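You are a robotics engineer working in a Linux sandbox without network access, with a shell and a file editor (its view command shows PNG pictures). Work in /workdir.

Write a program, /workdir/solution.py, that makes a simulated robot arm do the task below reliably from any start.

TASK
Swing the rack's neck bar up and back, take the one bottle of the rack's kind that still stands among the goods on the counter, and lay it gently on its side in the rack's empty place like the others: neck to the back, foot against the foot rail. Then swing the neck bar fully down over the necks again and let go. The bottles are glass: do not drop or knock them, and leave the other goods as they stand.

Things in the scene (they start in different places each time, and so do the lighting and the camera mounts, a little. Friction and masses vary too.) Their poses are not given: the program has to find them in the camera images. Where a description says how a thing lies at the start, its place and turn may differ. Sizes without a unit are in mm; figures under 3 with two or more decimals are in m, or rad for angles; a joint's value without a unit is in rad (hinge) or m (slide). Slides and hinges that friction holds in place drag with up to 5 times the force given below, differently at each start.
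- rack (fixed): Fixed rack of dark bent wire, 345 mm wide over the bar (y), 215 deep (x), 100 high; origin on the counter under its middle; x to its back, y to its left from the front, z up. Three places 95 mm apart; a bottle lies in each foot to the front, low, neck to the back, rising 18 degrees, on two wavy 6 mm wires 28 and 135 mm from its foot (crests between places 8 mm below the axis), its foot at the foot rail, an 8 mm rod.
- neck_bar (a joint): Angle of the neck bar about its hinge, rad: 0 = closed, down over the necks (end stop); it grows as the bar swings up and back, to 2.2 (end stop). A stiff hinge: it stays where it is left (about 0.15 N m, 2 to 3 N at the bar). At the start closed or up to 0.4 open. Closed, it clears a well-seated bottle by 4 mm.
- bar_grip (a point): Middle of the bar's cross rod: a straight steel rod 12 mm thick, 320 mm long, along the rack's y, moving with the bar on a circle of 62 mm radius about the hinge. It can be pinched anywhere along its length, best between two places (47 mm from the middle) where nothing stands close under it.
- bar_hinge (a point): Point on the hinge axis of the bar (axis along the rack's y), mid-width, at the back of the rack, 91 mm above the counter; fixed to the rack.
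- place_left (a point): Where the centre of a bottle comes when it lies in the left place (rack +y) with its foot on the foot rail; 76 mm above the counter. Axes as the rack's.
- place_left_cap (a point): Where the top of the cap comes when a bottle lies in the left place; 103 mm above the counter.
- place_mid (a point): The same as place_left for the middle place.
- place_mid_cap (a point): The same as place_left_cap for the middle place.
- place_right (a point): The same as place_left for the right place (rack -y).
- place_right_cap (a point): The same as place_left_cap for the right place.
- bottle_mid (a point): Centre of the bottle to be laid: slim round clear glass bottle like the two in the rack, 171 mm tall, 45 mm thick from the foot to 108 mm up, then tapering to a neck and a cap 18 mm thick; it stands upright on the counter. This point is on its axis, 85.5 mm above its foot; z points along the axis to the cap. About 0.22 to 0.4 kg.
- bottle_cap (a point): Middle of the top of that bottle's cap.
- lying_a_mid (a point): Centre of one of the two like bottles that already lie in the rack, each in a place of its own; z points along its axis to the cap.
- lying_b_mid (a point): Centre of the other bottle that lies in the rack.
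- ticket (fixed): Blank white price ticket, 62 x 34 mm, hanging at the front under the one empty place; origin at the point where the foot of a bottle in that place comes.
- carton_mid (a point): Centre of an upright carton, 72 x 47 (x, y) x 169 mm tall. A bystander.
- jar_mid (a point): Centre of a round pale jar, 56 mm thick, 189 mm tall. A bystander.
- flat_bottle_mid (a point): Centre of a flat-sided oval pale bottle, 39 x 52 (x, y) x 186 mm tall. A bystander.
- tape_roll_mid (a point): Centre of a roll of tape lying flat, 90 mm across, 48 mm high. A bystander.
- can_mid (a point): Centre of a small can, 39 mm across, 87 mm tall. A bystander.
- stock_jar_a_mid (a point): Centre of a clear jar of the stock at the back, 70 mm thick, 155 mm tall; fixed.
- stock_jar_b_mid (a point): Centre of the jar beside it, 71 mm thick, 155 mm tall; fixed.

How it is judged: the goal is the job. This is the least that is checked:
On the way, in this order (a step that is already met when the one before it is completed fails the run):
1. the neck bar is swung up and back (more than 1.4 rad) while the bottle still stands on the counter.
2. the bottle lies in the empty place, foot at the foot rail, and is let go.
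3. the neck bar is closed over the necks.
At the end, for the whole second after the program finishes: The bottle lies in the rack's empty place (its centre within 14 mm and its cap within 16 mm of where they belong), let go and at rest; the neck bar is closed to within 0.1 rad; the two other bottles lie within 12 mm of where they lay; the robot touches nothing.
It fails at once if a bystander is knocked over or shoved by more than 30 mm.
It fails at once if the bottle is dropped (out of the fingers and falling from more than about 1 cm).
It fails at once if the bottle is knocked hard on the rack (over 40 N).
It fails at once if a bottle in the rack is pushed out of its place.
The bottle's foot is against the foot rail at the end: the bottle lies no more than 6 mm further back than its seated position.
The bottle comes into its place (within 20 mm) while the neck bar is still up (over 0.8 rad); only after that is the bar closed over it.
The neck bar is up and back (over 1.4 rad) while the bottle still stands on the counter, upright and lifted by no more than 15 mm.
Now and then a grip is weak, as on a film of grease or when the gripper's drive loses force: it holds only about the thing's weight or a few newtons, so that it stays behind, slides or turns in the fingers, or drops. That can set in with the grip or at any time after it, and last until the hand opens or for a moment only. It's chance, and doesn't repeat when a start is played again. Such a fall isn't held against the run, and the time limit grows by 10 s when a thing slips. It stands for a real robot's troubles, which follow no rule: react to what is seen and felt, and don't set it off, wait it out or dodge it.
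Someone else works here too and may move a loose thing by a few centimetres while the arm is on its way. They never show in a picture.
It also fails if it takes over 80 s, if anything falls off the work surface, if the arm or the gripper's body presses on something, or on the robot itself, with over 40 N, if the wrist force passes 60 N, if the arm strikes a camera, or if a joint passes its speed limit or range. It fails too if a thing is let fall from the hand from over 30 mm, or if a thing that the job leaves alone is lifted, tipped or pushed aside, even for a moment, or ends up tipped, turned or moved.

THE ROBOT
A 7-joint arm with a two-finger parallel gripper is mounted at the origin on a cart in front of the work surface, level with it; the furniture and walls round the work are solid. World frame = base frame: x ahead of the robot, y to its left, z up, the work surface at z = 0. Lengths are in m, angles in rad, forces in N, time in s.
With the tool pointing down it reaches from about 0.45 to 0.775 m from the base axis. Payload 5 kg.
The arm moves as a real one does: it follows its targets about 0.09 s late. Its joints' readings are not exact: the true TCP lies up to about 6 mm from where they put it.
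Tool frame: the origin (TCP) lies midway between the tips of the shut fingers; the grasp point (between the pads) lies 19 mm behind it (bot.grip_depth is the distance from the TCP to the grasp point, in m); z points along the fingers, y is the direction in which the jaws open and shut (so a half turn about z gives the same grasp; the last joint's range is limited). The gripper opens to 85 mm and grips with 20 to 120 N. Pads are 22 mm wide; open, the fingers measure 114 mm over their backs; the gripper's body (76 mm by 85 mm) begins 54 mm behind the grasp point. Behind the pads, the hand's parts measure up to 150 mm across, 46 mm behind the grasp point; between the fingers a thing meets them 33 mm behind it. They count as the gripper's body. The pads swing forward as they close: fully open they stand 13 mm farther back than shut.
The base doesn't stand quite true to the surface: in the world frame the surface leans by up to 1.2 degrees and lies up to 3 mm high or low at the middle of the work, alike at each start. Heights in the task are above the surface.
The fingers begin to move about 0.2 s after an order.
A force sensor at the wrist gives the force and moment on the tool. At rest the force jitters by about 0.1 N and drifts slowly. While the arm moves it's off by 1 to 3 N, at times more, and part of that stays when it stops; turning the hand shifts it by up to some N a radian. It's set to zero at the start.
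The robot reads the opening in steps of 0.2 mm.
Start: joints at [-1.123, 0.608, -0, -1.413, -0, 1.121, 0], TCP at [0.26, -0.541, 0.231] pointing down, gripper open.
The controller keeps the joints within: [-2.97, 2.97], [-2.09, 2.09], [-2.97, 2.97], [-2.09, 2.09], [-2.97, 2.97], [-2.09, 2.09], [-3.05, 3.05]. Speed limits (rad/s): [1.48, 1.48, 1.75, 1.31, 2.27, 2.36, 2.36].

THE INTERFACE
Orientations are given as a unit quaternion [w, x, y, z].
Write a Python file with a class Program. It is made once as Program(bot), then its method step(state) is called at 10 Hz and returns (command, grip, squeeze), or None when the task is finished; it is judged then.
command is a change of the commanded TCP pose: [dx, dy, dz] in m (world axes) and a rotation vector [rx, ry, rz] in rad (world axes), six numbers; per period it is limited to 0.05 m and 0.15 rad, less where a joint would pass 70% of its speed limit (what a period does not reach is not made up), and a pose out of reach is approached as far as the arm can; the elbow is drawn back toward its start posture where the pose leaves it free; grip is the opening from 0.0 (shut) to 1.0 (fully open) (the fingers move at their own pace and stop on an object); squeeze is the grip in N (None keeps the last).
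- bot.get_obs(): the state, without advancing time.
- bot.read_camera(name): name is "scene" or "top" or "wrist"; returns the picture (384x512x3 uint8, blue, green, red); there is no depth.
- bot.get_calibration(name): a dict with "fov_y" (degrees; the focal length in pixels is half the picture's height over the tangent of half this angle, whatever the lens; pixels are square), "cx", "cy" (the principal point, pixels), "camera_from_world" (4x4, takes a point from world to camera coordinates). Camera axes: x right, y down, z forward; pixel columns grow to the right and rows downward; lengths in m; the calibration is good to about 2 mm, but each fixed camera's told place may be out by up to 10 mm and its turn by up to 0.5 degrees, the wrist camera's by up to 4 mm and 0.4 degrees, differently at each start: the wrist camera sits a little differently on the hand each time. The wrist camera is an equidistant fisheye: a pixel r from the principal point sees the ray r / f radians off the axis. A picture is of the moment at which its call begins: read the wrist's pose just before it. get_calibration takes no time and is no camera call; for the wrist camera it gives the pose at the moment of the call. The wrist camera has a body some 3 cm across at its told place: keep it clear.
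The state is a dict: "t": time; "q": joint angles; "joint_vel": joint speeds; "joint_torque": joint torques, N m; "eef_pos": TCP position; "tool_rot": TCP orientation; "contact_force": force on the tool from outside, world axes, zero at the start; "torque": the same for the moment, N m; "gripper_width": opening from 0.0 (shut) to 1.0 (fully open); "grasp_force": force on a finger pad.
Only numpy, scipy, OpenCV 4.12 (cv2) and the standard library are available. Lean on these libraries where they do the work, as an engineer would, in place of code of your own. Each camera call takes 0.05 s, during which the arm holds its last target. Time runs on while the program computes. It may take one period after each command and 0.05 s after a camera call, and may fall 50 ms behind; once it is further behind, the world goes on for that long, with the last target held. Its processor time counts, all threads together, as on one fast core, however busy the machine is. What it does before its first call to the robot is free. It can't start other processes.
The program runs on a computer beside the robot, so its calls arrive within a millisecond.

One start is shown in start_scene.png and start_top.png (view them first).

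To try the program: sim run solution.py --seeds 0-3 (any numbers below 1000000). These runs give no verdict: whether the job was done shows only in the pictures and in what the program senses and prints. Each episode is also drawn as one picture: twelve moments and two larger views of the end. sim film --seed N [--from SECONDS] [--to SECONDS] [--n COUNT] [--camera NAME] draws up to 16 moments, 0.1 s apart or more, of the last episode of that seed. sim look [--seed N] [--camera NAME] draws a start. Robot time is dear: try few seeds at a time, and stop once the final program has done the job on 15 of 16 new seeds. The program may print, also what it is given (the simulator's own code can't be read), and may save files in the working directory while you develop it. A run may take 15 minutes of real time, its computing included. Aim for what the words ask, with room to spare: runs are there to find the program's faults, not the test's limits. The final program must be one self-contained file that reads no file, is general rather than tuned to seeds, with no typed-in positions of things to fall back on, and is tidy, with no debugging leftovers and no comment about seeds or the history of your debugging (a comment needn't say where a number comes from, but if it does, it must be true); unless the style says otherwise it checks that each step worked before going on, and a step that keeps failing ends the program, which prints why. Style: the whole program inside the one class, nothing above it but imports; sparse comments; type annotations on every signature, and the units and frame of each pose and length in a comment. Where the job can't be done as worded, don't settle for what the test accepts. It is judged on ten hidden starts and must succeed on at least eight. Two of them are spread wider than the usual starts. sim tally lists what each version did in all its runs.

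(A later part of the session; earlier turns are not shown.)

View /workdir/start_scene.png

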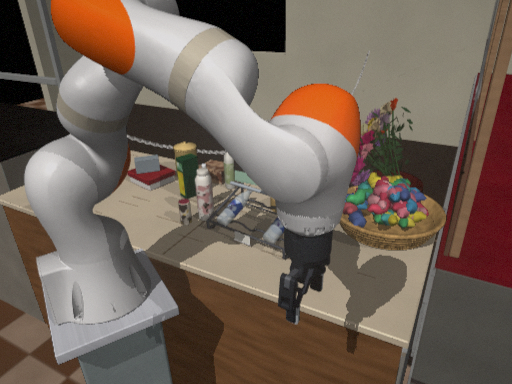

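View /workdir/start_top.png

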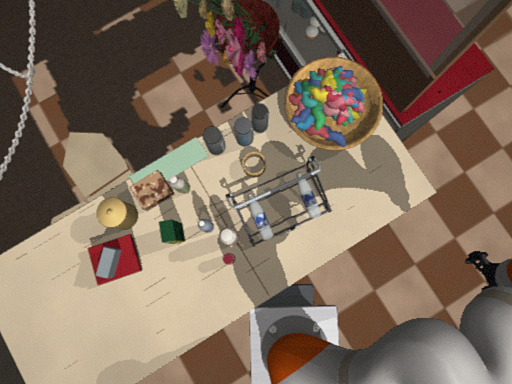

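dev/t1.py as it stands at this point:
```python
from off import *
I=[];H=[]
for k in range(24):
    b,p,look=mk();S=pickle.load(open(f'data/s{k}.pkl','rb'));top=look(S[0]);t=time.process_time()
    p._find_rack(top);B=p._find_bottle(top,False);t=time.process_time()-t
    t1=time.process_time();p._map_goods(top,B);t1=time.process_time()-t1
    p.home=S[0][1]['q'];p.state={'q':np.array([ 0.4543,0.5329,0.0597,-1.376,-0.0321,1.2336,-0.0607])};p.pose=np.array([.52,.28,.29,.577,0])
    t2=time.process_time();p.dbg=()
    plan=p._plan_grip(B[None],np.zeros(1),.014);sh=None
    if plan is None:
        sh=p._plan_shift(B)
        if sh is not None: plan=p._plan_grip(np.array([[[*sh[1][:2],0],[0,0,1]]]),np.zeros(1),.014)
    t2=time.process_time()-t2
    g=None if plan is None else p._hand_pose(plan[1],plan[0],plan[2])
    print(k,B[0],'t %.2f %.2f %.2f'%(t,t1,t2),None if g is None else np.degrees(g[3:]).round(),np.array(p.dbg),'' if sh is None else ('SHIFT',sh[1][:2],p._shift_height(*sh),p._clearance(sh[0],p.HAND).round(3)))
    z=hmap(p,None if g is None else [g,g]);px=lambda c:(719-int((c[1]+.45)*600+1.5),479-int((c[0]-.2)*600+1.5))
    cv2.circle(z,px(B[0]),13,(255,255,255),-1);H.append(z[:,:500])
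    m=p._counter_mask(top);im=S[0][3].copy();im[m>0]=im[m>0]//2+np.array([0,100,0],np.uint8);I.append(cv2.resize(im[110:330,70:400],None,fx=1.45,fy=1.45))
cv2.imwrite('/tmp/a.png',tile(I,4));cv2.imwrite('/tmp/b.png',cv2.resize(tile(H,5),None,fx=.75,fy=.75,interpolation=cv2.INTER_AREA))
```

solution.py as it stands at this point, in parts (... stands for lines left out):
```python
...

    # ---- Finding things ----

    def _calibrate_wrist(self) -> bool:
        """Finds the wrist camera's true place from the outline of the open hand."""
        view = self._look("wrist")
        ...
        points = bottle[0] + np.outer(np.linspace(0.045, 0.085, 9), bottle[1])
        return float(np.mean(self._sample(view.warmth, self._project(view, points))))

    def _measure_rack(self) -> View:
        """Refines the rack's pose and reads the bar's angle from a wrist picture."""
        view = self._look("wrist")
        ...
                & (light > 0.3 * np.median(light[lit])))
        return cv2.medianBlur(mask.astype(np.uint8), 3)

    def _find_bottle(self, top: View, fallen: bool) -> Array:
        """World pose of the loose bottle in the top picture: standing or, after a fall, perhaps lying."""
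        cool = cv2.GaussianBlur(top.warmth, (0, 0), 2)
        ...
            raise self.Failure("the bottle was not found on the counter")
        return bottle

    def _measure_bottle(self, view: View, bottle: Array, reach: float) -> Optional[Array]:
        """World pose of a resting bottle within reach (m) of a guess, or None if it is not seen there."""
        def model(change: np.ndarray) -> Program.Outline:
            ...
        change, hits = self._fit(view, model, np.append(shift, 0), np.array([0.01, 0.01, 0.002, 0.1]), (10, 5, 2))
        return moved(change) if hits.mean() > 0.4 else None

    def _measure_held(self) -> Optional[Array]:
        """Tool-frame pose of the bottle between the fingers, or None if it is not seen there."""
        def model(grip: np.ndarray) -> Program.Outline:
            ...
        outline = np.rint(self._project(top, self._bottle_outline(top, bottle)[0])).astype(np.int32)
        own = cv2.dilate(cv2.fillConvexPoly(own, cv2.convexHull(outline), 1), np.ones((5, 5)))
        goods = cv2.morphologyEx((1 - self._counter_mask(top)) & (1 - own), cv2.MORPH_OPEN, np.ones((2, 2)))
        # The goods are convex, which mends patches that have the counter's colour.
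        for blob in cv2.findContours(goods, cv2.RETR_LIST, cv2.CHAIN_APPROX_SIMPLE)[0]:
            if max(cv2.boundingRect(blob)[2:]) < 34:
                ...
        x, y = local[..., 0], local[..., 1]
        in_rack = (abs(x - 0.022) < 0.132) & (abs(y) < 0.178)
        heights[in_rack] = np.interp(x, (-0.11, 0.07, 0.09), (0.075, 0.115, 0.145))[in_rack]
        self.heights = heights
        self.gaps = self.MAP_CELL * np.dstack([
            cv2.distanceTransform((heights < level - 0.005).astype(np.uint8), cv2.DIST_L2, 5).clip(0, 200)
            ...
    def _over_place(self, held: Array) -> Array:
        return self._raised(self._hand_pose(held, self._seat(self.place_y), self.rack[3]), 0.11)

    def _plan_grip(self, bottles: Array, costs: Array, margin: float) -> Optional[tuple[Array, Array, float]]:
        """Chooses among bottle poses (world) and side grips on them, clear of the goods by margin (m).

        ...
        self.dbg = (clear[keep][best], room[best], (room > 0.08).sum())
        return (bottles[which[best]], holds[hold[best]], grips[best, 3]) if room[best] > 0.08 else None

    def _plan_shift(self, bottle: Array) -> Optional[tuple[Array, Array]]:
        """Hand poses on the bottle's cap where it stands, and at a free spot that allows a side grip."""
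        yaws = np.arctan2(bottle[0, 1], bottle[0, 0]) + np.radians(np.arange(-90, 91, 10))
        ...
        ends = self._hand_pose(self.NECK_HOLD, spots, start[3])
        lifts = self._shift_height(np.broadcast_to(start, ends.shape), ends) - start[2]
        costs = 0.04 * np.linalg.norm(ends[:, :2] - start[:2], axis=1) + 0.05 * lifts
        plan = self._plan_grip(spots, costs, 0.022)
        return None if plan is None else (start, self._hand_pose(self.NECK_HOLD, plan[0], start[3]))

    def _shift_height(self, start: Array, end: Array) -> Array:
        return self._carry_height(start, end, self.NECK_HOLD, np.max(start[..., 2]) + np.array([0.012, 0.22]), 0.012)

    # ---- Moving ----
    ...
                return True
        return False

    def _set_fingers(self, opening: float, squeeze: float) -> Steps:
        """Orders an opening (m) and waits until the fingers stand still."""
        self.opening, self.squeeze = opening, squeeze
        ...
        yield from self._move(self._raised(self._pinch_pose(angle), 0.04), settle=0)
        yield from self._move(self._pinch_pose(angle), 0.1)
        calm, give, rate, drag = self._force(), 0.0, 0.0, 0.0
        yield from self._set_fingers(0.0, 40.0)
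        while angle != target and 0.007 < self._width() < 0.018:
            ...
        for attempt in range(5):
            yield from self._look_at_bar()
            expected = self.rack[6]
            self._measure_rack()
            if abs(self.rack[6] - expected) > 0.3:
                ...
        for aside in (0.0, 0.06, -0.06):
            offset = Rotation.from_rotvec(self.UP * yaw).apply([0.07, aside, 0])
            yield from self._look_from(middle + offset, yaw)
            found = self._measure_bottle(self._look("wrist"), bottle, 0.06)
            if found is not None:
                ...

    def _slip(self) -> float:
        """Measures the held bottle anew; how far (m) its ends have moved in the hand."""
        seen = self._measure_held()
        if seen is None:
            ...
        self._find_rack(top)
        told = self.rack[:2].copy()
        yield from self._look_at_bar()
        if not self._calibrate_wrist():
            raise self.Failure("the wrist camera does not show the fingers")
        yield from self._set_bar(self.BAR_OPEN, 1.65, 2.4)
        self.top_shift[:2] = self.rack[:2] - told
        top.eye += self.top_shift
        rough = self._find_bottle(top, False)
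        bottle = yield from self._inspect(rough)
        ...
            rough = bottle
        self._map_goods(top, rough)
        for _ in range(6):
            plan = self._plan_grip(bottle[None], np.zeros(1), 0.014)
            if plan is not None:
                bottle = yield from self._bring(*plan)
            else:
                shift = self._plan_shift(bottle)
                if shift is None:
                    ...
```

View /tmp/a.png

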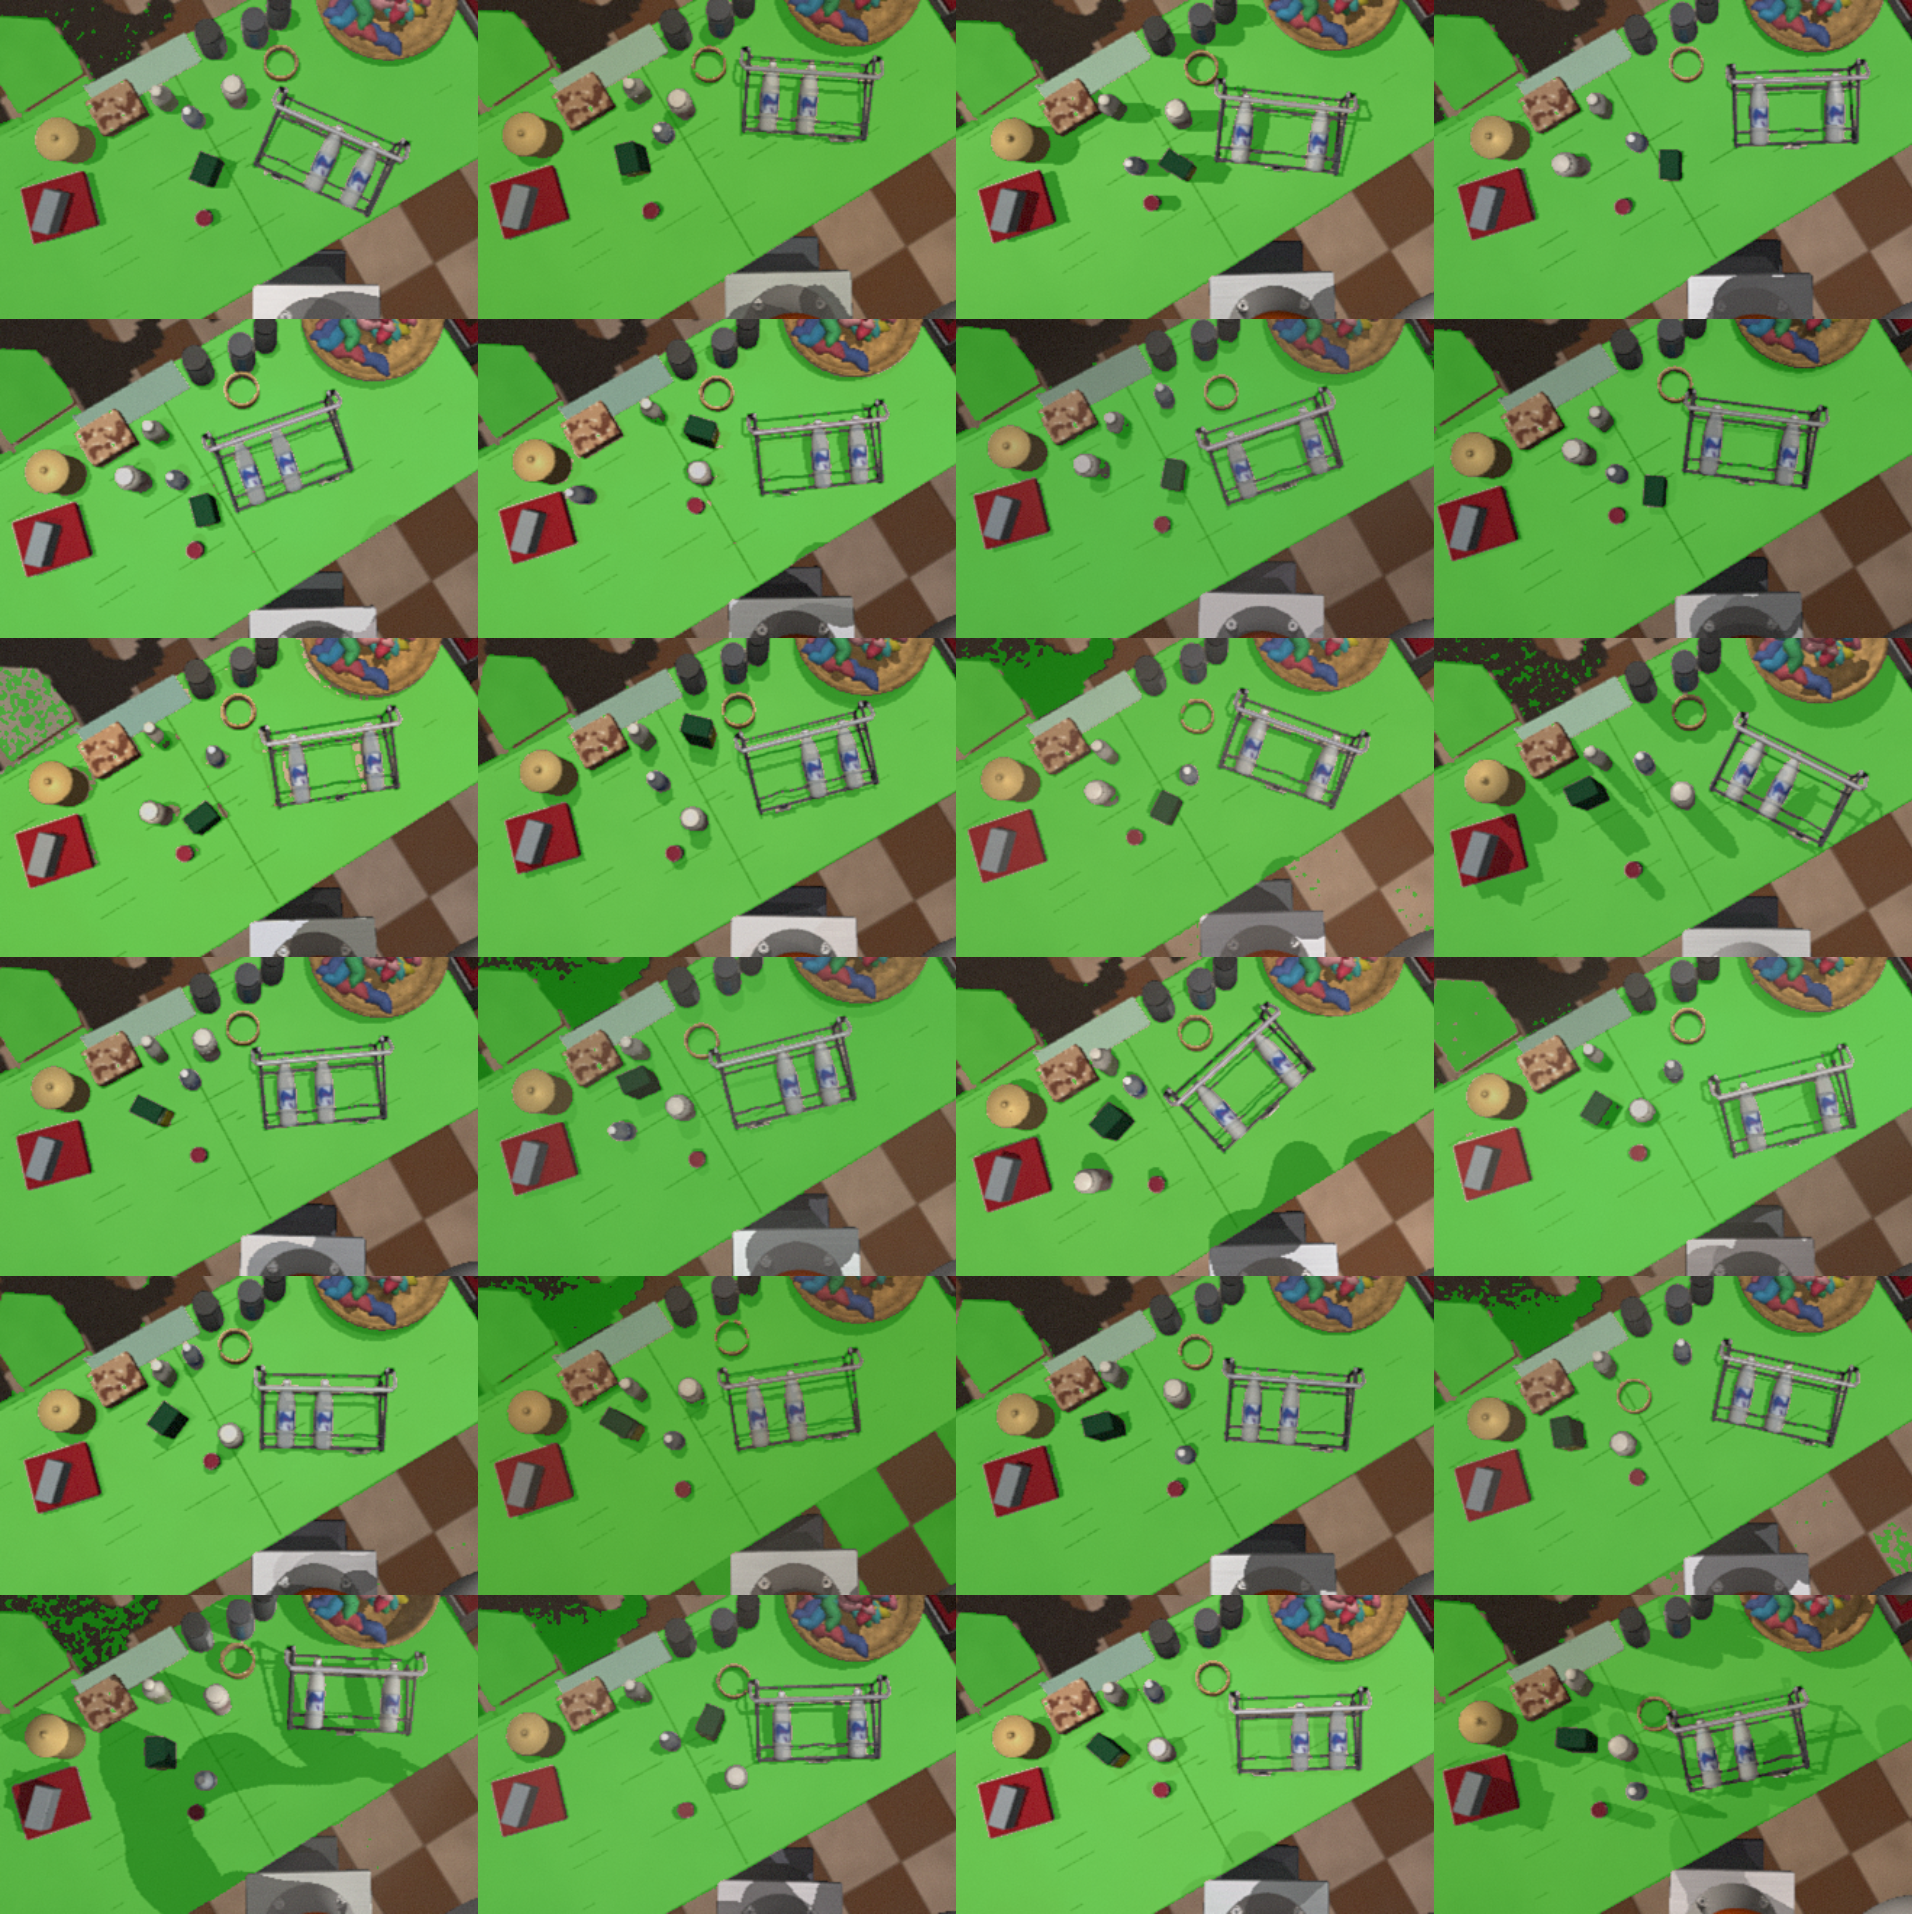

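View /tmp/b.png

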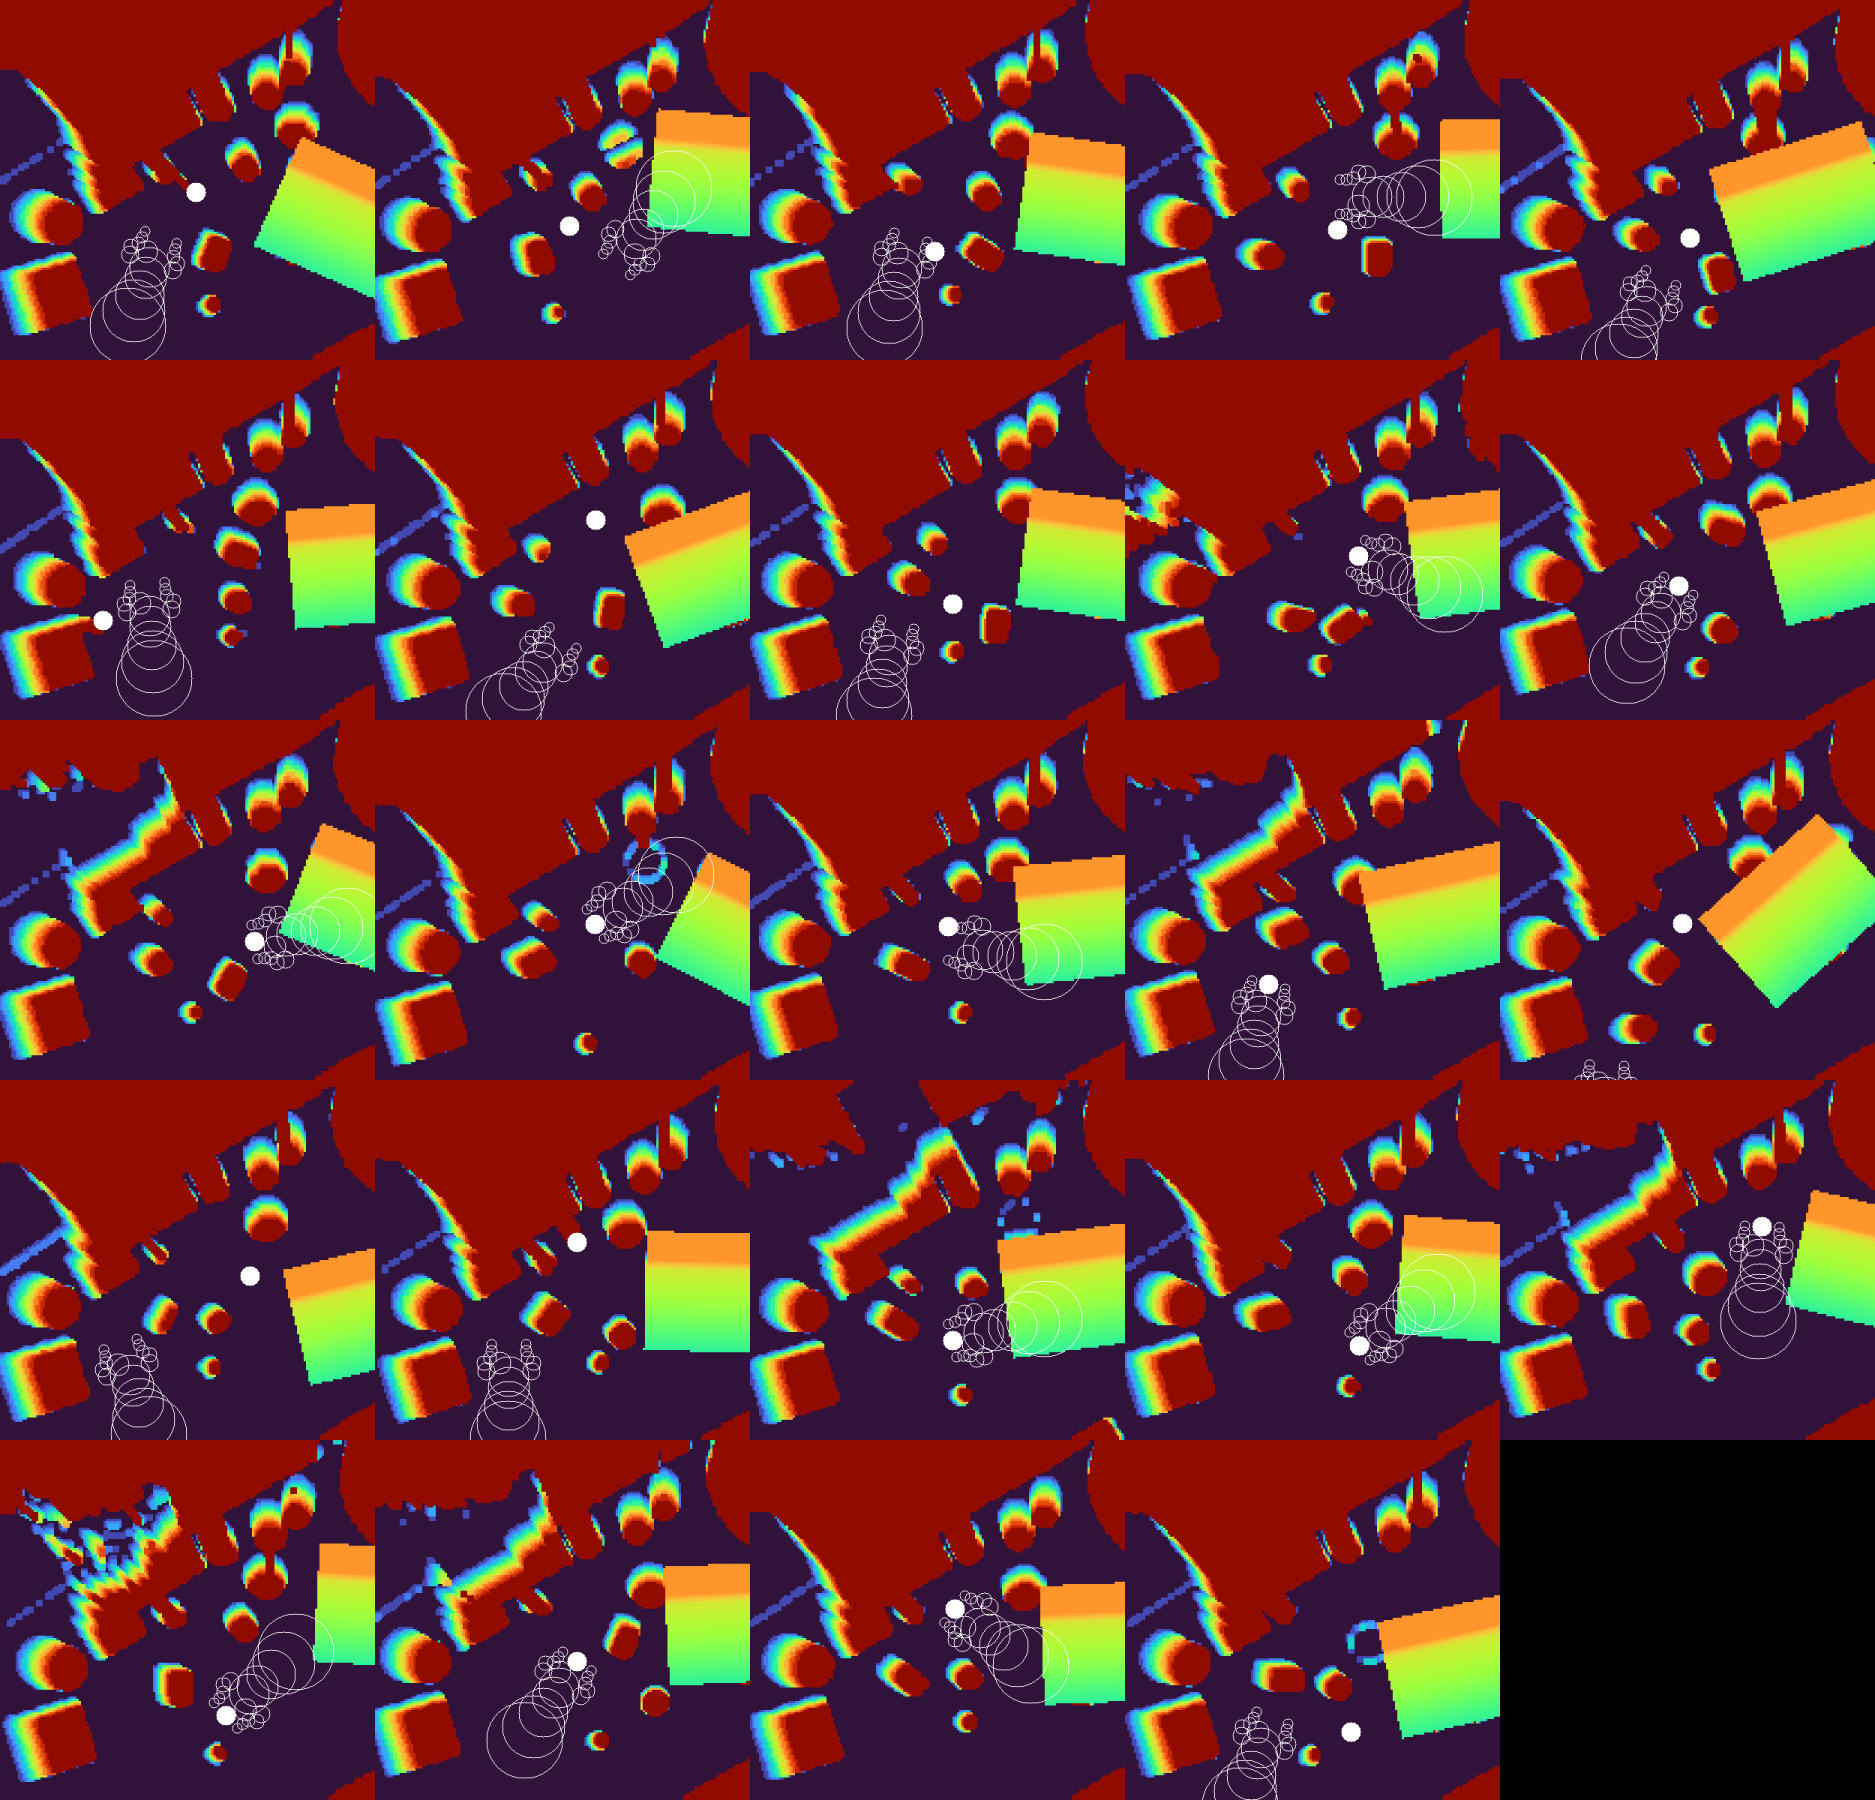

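```bash
cd /workdir/dev; python3 - <<'E'
s=open('../solution.py').read()
def cut(a,b,new):
    global s
    i=s.index(a);j=s.index(b,i) if b else len(s);s=s[:i]+new+s[j:]
cut("        # The goods are convex","        self.heights =",'''        # Small goods are convex, which mends patches that have the counter's colour.
        for blob in cv2.findContours(goods, cv2.RETR_LIST, cv2.CHAIN_APPROX_SIMPLE)[0]:
            patch = cv2.fillConvexPoly(np.zeros_like(goods), cv2.convexHull(blob), 1) > 0
            if max(cv2.boundingRect(blob)[2:]) < 34 and goods[patch].mean() > 0.7:
                goods[patch] = 1
        blue, green, red = cv2.split(top.image)
        can, carton = (red > 1.6 * green) & (red > 1.4 * blue), (green > 1.25 * red) & (green < 110)
        rim = np.ones((5, 5))
        hidden = (shows(own) | shows(cv2.dilate(can.astype(np.uint8), rim)) & (self.MAP_LEVELS > 0.09)
                  | shows(cv2.dilate(carton.astype(np.uint8), rim)) & (self.MAP_LEVELS > 0.18))
        bulk = shows(cv2.dilate(goods, np.ones((2, 2))) | cv2.dilate(goods, np.ones((2, 2)), anchor=(0, 0)))
        solid = np.logical_and.accumulate(bulk | shows(own), axis=2) & ~hidden
        heights = np.max(solid * (self.MAP_LEVELS + 0.005), axis=2).astype(np.float32)
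        heights = cv2.morphologyEx(heights, cv2.MORPH_OPEN, np.ones((3, 3)))
        # Thin low things, such as the tape roll's wall, leave no column of their own.
        heights = np.maximum(heights, 0.06 * shows(goods)[..., 2])
        x, y = local[..., 0], abs(local[..., 1])
        in_rack = (x > -0.112) & (x < 0.16) & (y < 0.178)
        heights[in_rack] = np.where(x > 0.085, 0.15, np.interp(x, (-0.1, 0.085), (0.045, 0.105))
                                    + 0.03 * (y < 0.122))[in_rack]
''')
s=s.replace("np.zeros(1), 0.014)","np.zeros(1), 0.007)").replace("np.array([0.012, 0.22]), 0.012)","np.array([0.012, 0.22]), 0.006)").replace("costs, 0.022)","costs, 0.018)")
open('../solution.py','w').write(s)
E
sed -i 's/,\.014)/,.007)/g' t1.py; OMP_NUM_THREADS=1 python3 t1.py
cat > dbg.py <<'E'


import pickle as _pk, traceback as _tb
np.set_printoptions(precision=4,suppress=True,linewidth=170)
_P=Program
class _Bot:
    def __init__(s,b): s.b=b; s.shots=[]
    def get_obs(s): s.o=s.b.get_obs(); return s.o
    def get_calibration(s,n): s.c=s.b.get_calibration(n); return s.c
    def read_camera(s,n):
        im=s.b.read_camera(n); s.shots.append((n,s.o,s.c,im)); return im
class Program(_P):
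    def __init__(s,bot):
        s.log=[]; s.calls=[]; s.tag=[]; super().__init__(_Bot(bot))
    def step(s,st):
        try: r=super().step(st)
        except Exception: print(_tb.format_exc()); r=None
        s.log.append((st,s.pose.copy(),s.opening,'/'.join(s.tag)))
        if r is None or st['t']>79.7 and not hasattr(s,'saved'):
            s.saved=1;h='%.5f'%s.bot.shots[0][2]['camera_from_world'][0][3]; print('ID',h)
            _pk.dump((s.log,s.bot.shots,s.calls),open('dev/data/r_%s.pkl'%h,'wb'))
        return r
def _wrap(n):
    f=getattr(_P,n)
    def g(s,*a,**k):
        pre=dict(rack=s.rack.copy(),held=s.held.copy(),cs=s.camera_shift.copy(),cr=s.camera_roll,place=s.place_y)
        r=f(s,*a,**k); t=s.state['t']; o=r
        if n=='_measure_rack': o=s.rack.copy()
        if n=='_calibrate_wrist': o=(s.camera_shift,s.camera_roll)
        if n=='_measure_held' and r is not None: o=(round(np.degrees(s._slant(r)),1),(r-s._hold(s._slant(r)))[0]*1e3)
        if n=='_plan_grip' and r is not None: o=(r[0][0],round(np.degrees(s._slant(r[1]))),round(np.degrees(r[2])),np.array(getattr(s,'dbg',0)))
        if n=='_measure_bottle' and r is not None: o=(r[0],(r-a[1])[0]*1e3)
        s.calls.append((n,len(s.bot.shots)-1,pre,[x for x in a if not isinstance(x,_P.View)],None if isinstance(r,_P.View) else r,s.rack.copy()))
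        print('%.1f'%t,n,str(o).replace('\n','').replace('array','')); return r
    setattr(Program,n,g)
def _wrapg(n):
    f=getattr(_P,n)
    def g(s,*a,**k):
        s.tag.append(n); t=s.state['t']; p=s.pose.copy()
        try: r=yield from f(s,*a,**k)
        finally: s.tag.pop()
        if n=='_touch': print('%.1f'%t,n,a[0],r,'went %.1f'%(np.linalg.norm(s.pose[:3]-p[:3])*1e3),s._force())
        elif n in('_swing','_shift','_bring','_put_down'): print('%.1f-%.1f'%(t,s.state['t']),n)
        return r
    setattr(Program,n,g)
for _n in('_measure_rack','_calibrate_wrist','_measure_held','_measure_bottle','_plan_grip','_plan_shift','_find_bottle','_slip'):
    if hasattr(_P,_n):_wrap(_n)
for _n in('_touch','_swing','_shift','_bring','_grip','_lay','_put_down','_move','_set_fingers'):
    if hasattr(_P,_n):_wrapg(_n)
E
cat > go.sh <<'E'
#!/bin/bash
cd /workdir; cat solution.py ${2:+dev/$2} dev/dbg.py > dev/run.py; sim run dev/run.py --seeds $1 > /tmp/o.txt; cat /tmp/o.txt
awk '/^seed [0-9]+:/{s=$2;gsub(":","",s)} /^    ID/{system("mv dev/data/r_"$2".pkl dev/data/r"s".pkl")}' /tmp/o.txt
E
chmod +x go.sh; ./go.sh 8
```

```text
0 [0.5696 0.3112 0.    ] t 0.16 0.14 0.17 [-22.  56.] [ 0.0306  0.313  35.    ] ('SHIFT', array([0.5 , 0.39]), np.float64(0.37700105683045115), np.float64(0.026))
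1 [ 0.4948  0.315  -0.    ] t 0.14 0.11 0.19 [126.  48.] [ 0.0317  0.2525 36.    ] ('SHIFT', array([0.44, 0.18]), np.float64(0.16899351897312043), np.float64(0.025))
2 [0.4383 0.3375 0.    ] t 0.13 0.12 0.04 [-54.  48.] [ 0.0273  0.2632 29.    ] 
3 [0.486  0.2748 0.    ] t 0.14 0.10 0.03 [-27.  48.] [ 0.014   0.1506 11.    ] 
4 [ 0.4691  0.3256 -0.    ] t 0.13 0.10 0.17 [-32.  48.] [ 0.03    0.1947 18.    ] ('SHIFT', array([0.38, 0.42]), np.float64(0.168992741851145), np.float64(0.028))
5 [ 0.4175  0.5177 -0.    ] t 0.14 0.10 0.04 [71. 48.] [ 0.014   0.1759 12.    ] 
6 [0.6419 0.256  0.    ] t 0.13 0.10 0.03 [-22.  48.] [0.0134 0.3978 3.    ] 
7 [ 0.4545  0.2961 -0.    ] t 0.13 0.11 0.03 [-19.  48.] [0.014  0.0941 7.    ] 
8 [ 0.5611  0.229  -0.    ] t 0.14 0.11 0.04 [66. 48.] [ 0.03    0.1903 20.    ] 
9 [ 0.4949  0.3507 -0.    ] t 0.13 0.11 0.04 [-33.  56.] [ 0.0316  0.2377 40.    ] 
10 [ 0.5048  0.1815 -0.    ] t 0.13 0.11 0.05 [104.  48.] [ 0.03    0.2495 38.    ] 
11 [ 0.5435  0.2575 -0.    ] t 0.13 0.11 0.04 [125.  48.] [ 0.0211  0.2253 14.    ] 
12 [ 0.5377  0.306  -0.    ] t 0.13 0.11 0.03 [62. 48.] [0.013  0.1206 4.    ] 
13 [0.4098 0.4283 0.    ] t 0.13 0.11 0.04 [-14.  48.] [ 0.066   0.2624 29.    ] 
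14 [ 0.5447  0.3423 -0.    ] t 0.13 0.10 0.09 [119.  48.] [ 0.023   0.1843 12.    ] ('SHIFT', array([0.38, 0.27]), np.float64(0.168995225267301), np.float64(0.026))
15 [ 0.562  0.191 -0.   ] t 0.14 0.10 0.17 [48. 48.] [ 0.0289  0.2323 19.    ] ('SHIFT', array([0.62, 0.27]), np.float64(0.16899574172721246), np.float64(0.033))
16 [0.6366 0.2986 0.    ] t 0.13 0.11 0.15 [61. 48.] [0.0222 0.241  8.    ] ('SHIFT', array([0.59, 0.27]), np.float64(0.3770003971048164), np.float64(0.008))
17 [ 0.4188  0.2972 -0.    ] t 0.13 0.11 0.03 [103.  48.] [0.01   0.1151 2.    ] 
18 [ 0.4059  0.2259 -0.    ] t 0.12 0.11 0.05 [117.  48.] [ 0.03    0.1048 22.    ] 
19 [ 0.6712  0.1651 -0.    ] t 0.13 0.11 0.04 [-10.  48.] [ 0.0314  0.2776 38.    ] 
20 [0.3846 0.2453 0.    ] t 0.12 0.12 0.04 [129.  48.] [ 0.0335  0.1838 18.    ] 
21 [0.5056 0.2987 0.    ] t 0.13 0.11 0.05 [-33.  48.] [ 0.043   0.2582 40.    ] 
22 [ 0.622   0.2924 -0.    ] t 0.13 0.10 0.03 [53. 48.] [ 0.018   0.2927 12.    ] 
23 [ 0.3476  0.2451 -0.    ] t 0.13 0.11 0.21 [-32.  48.] [0.035  0.1061 7.    ] ('SHIFT', array([0.38, 0.42]), np.float64(0.16899780529152303), np.float64(0.05))
seed 8: ran (41.6 s, 0.25 s of it while the program computed)
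  peaks (forces smoothed over 0.04 s; joint_speed as a share of its limit): {'wrist_N': 34.23, 'joint_speed': 0.64}; upsets: ['bottle was moved 16 mm at 15.3 s']
  printed:
    3.3 _calibrate_wrist (([0.0001, 0.0008, 0.0007]), np.float64(-0.00747718747273061))
    4.0 _measure_rack [ 0.5533 -0.0672  0.0018  0.1342 -0.0125 -0.0077  0.1282]
    4.0-9.4 _swing
    11.0 _measure_rack [ 0.5535 -0.0665  0.0021  0.1335 -0.0082 -0.0076  1.9587]
    11.0 _find_bottle [[0.5617 0.2317 0.0002] [0.     0.     1.    ]]
    12.8 _measure_bottle (([ 0.561 ,  0.2323, -0.0004]), ([-0.7109,  0.6498, -0.6166]))
    12.8 _plan_grip (([ 0.561 ,  0.2323, -0.0004]), 48, 78, ([ 0.028 ,  0.3045, 20.    ]))
    14.8 _measure_bottle (([ 0.5612,  0.2313, -0.0026]), ([ 0.2587, -1.0146, -2.1756]))
    15.9 _measure_bottle (([ 0.5712,  0.2474, -0.0031]), ([ 9.9427, 16.0642, -0.5037]))
    12.8-15.9 _bring
    16.8 _plan_grip (([ 0.5712,  0.2474, -0.0031]), 48, 71, ([ 0.03  ,  0.2782, 16.    ]))
    17.5 _measure_bottle (([ 0.57  ,  0.2446, -0.0036]), ([-1.1683, -2.7732, -0.4975]))
    18.6 _measure_bottle (([ 0.5704,  0.2464, -0.0016]), ([0.3494, 1.8076, 1.9527]))
    19.9 _measure_held (np.float64(49.3), ([-0.089 , -1.399 , -0.7353]))
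    19.9 _slip 0.0028971855994767326
    20.6 _measure_held (np.float64(49.0), ([-0.2598, -1.4453, -0.6304]))
    20.6 _slip 0.00047184008445785207
    23.9 _measure_held (np.float64(48.7), ([ 0.7424, -2.2195, -2.6679]))
    23.9 _slip 0.0026232674432700035
    25.1 _measure_held (np.float64(48.9), ([ 0.2091, -1.5395, -1.2419]))
    25.1 _slip 0.0018468420036892722
    25.9 _touch [-0. -0. -1.] True went 0.8 [-4.1272  5.9846 -0.0604]
    26.8 _touch [-0.9414 -0.1287 -0.3118] True went 11.2 [ 3.8301  0.8873 -0.9529]
    28.6 _touch [-0. -0. -1.] True went 1.8 [6.9176 1.9319 3.0447]
    16.8-29.6 _bring
    32.5 _measure_rack [ 0.5538 -0.0668  0.0024  0.1334 -0.0099 -0.0072  1.9598]
    32.5-38.6 _swing
    40.2 _measure_rack [ 0.5535 -0.0665  0.0016  0.1332 -0.0158 -0.0101 -0.1003]
    ID 0.10410
seed 8 drawn, picture: /workdir/pics/film_58_8.png
1 run
```

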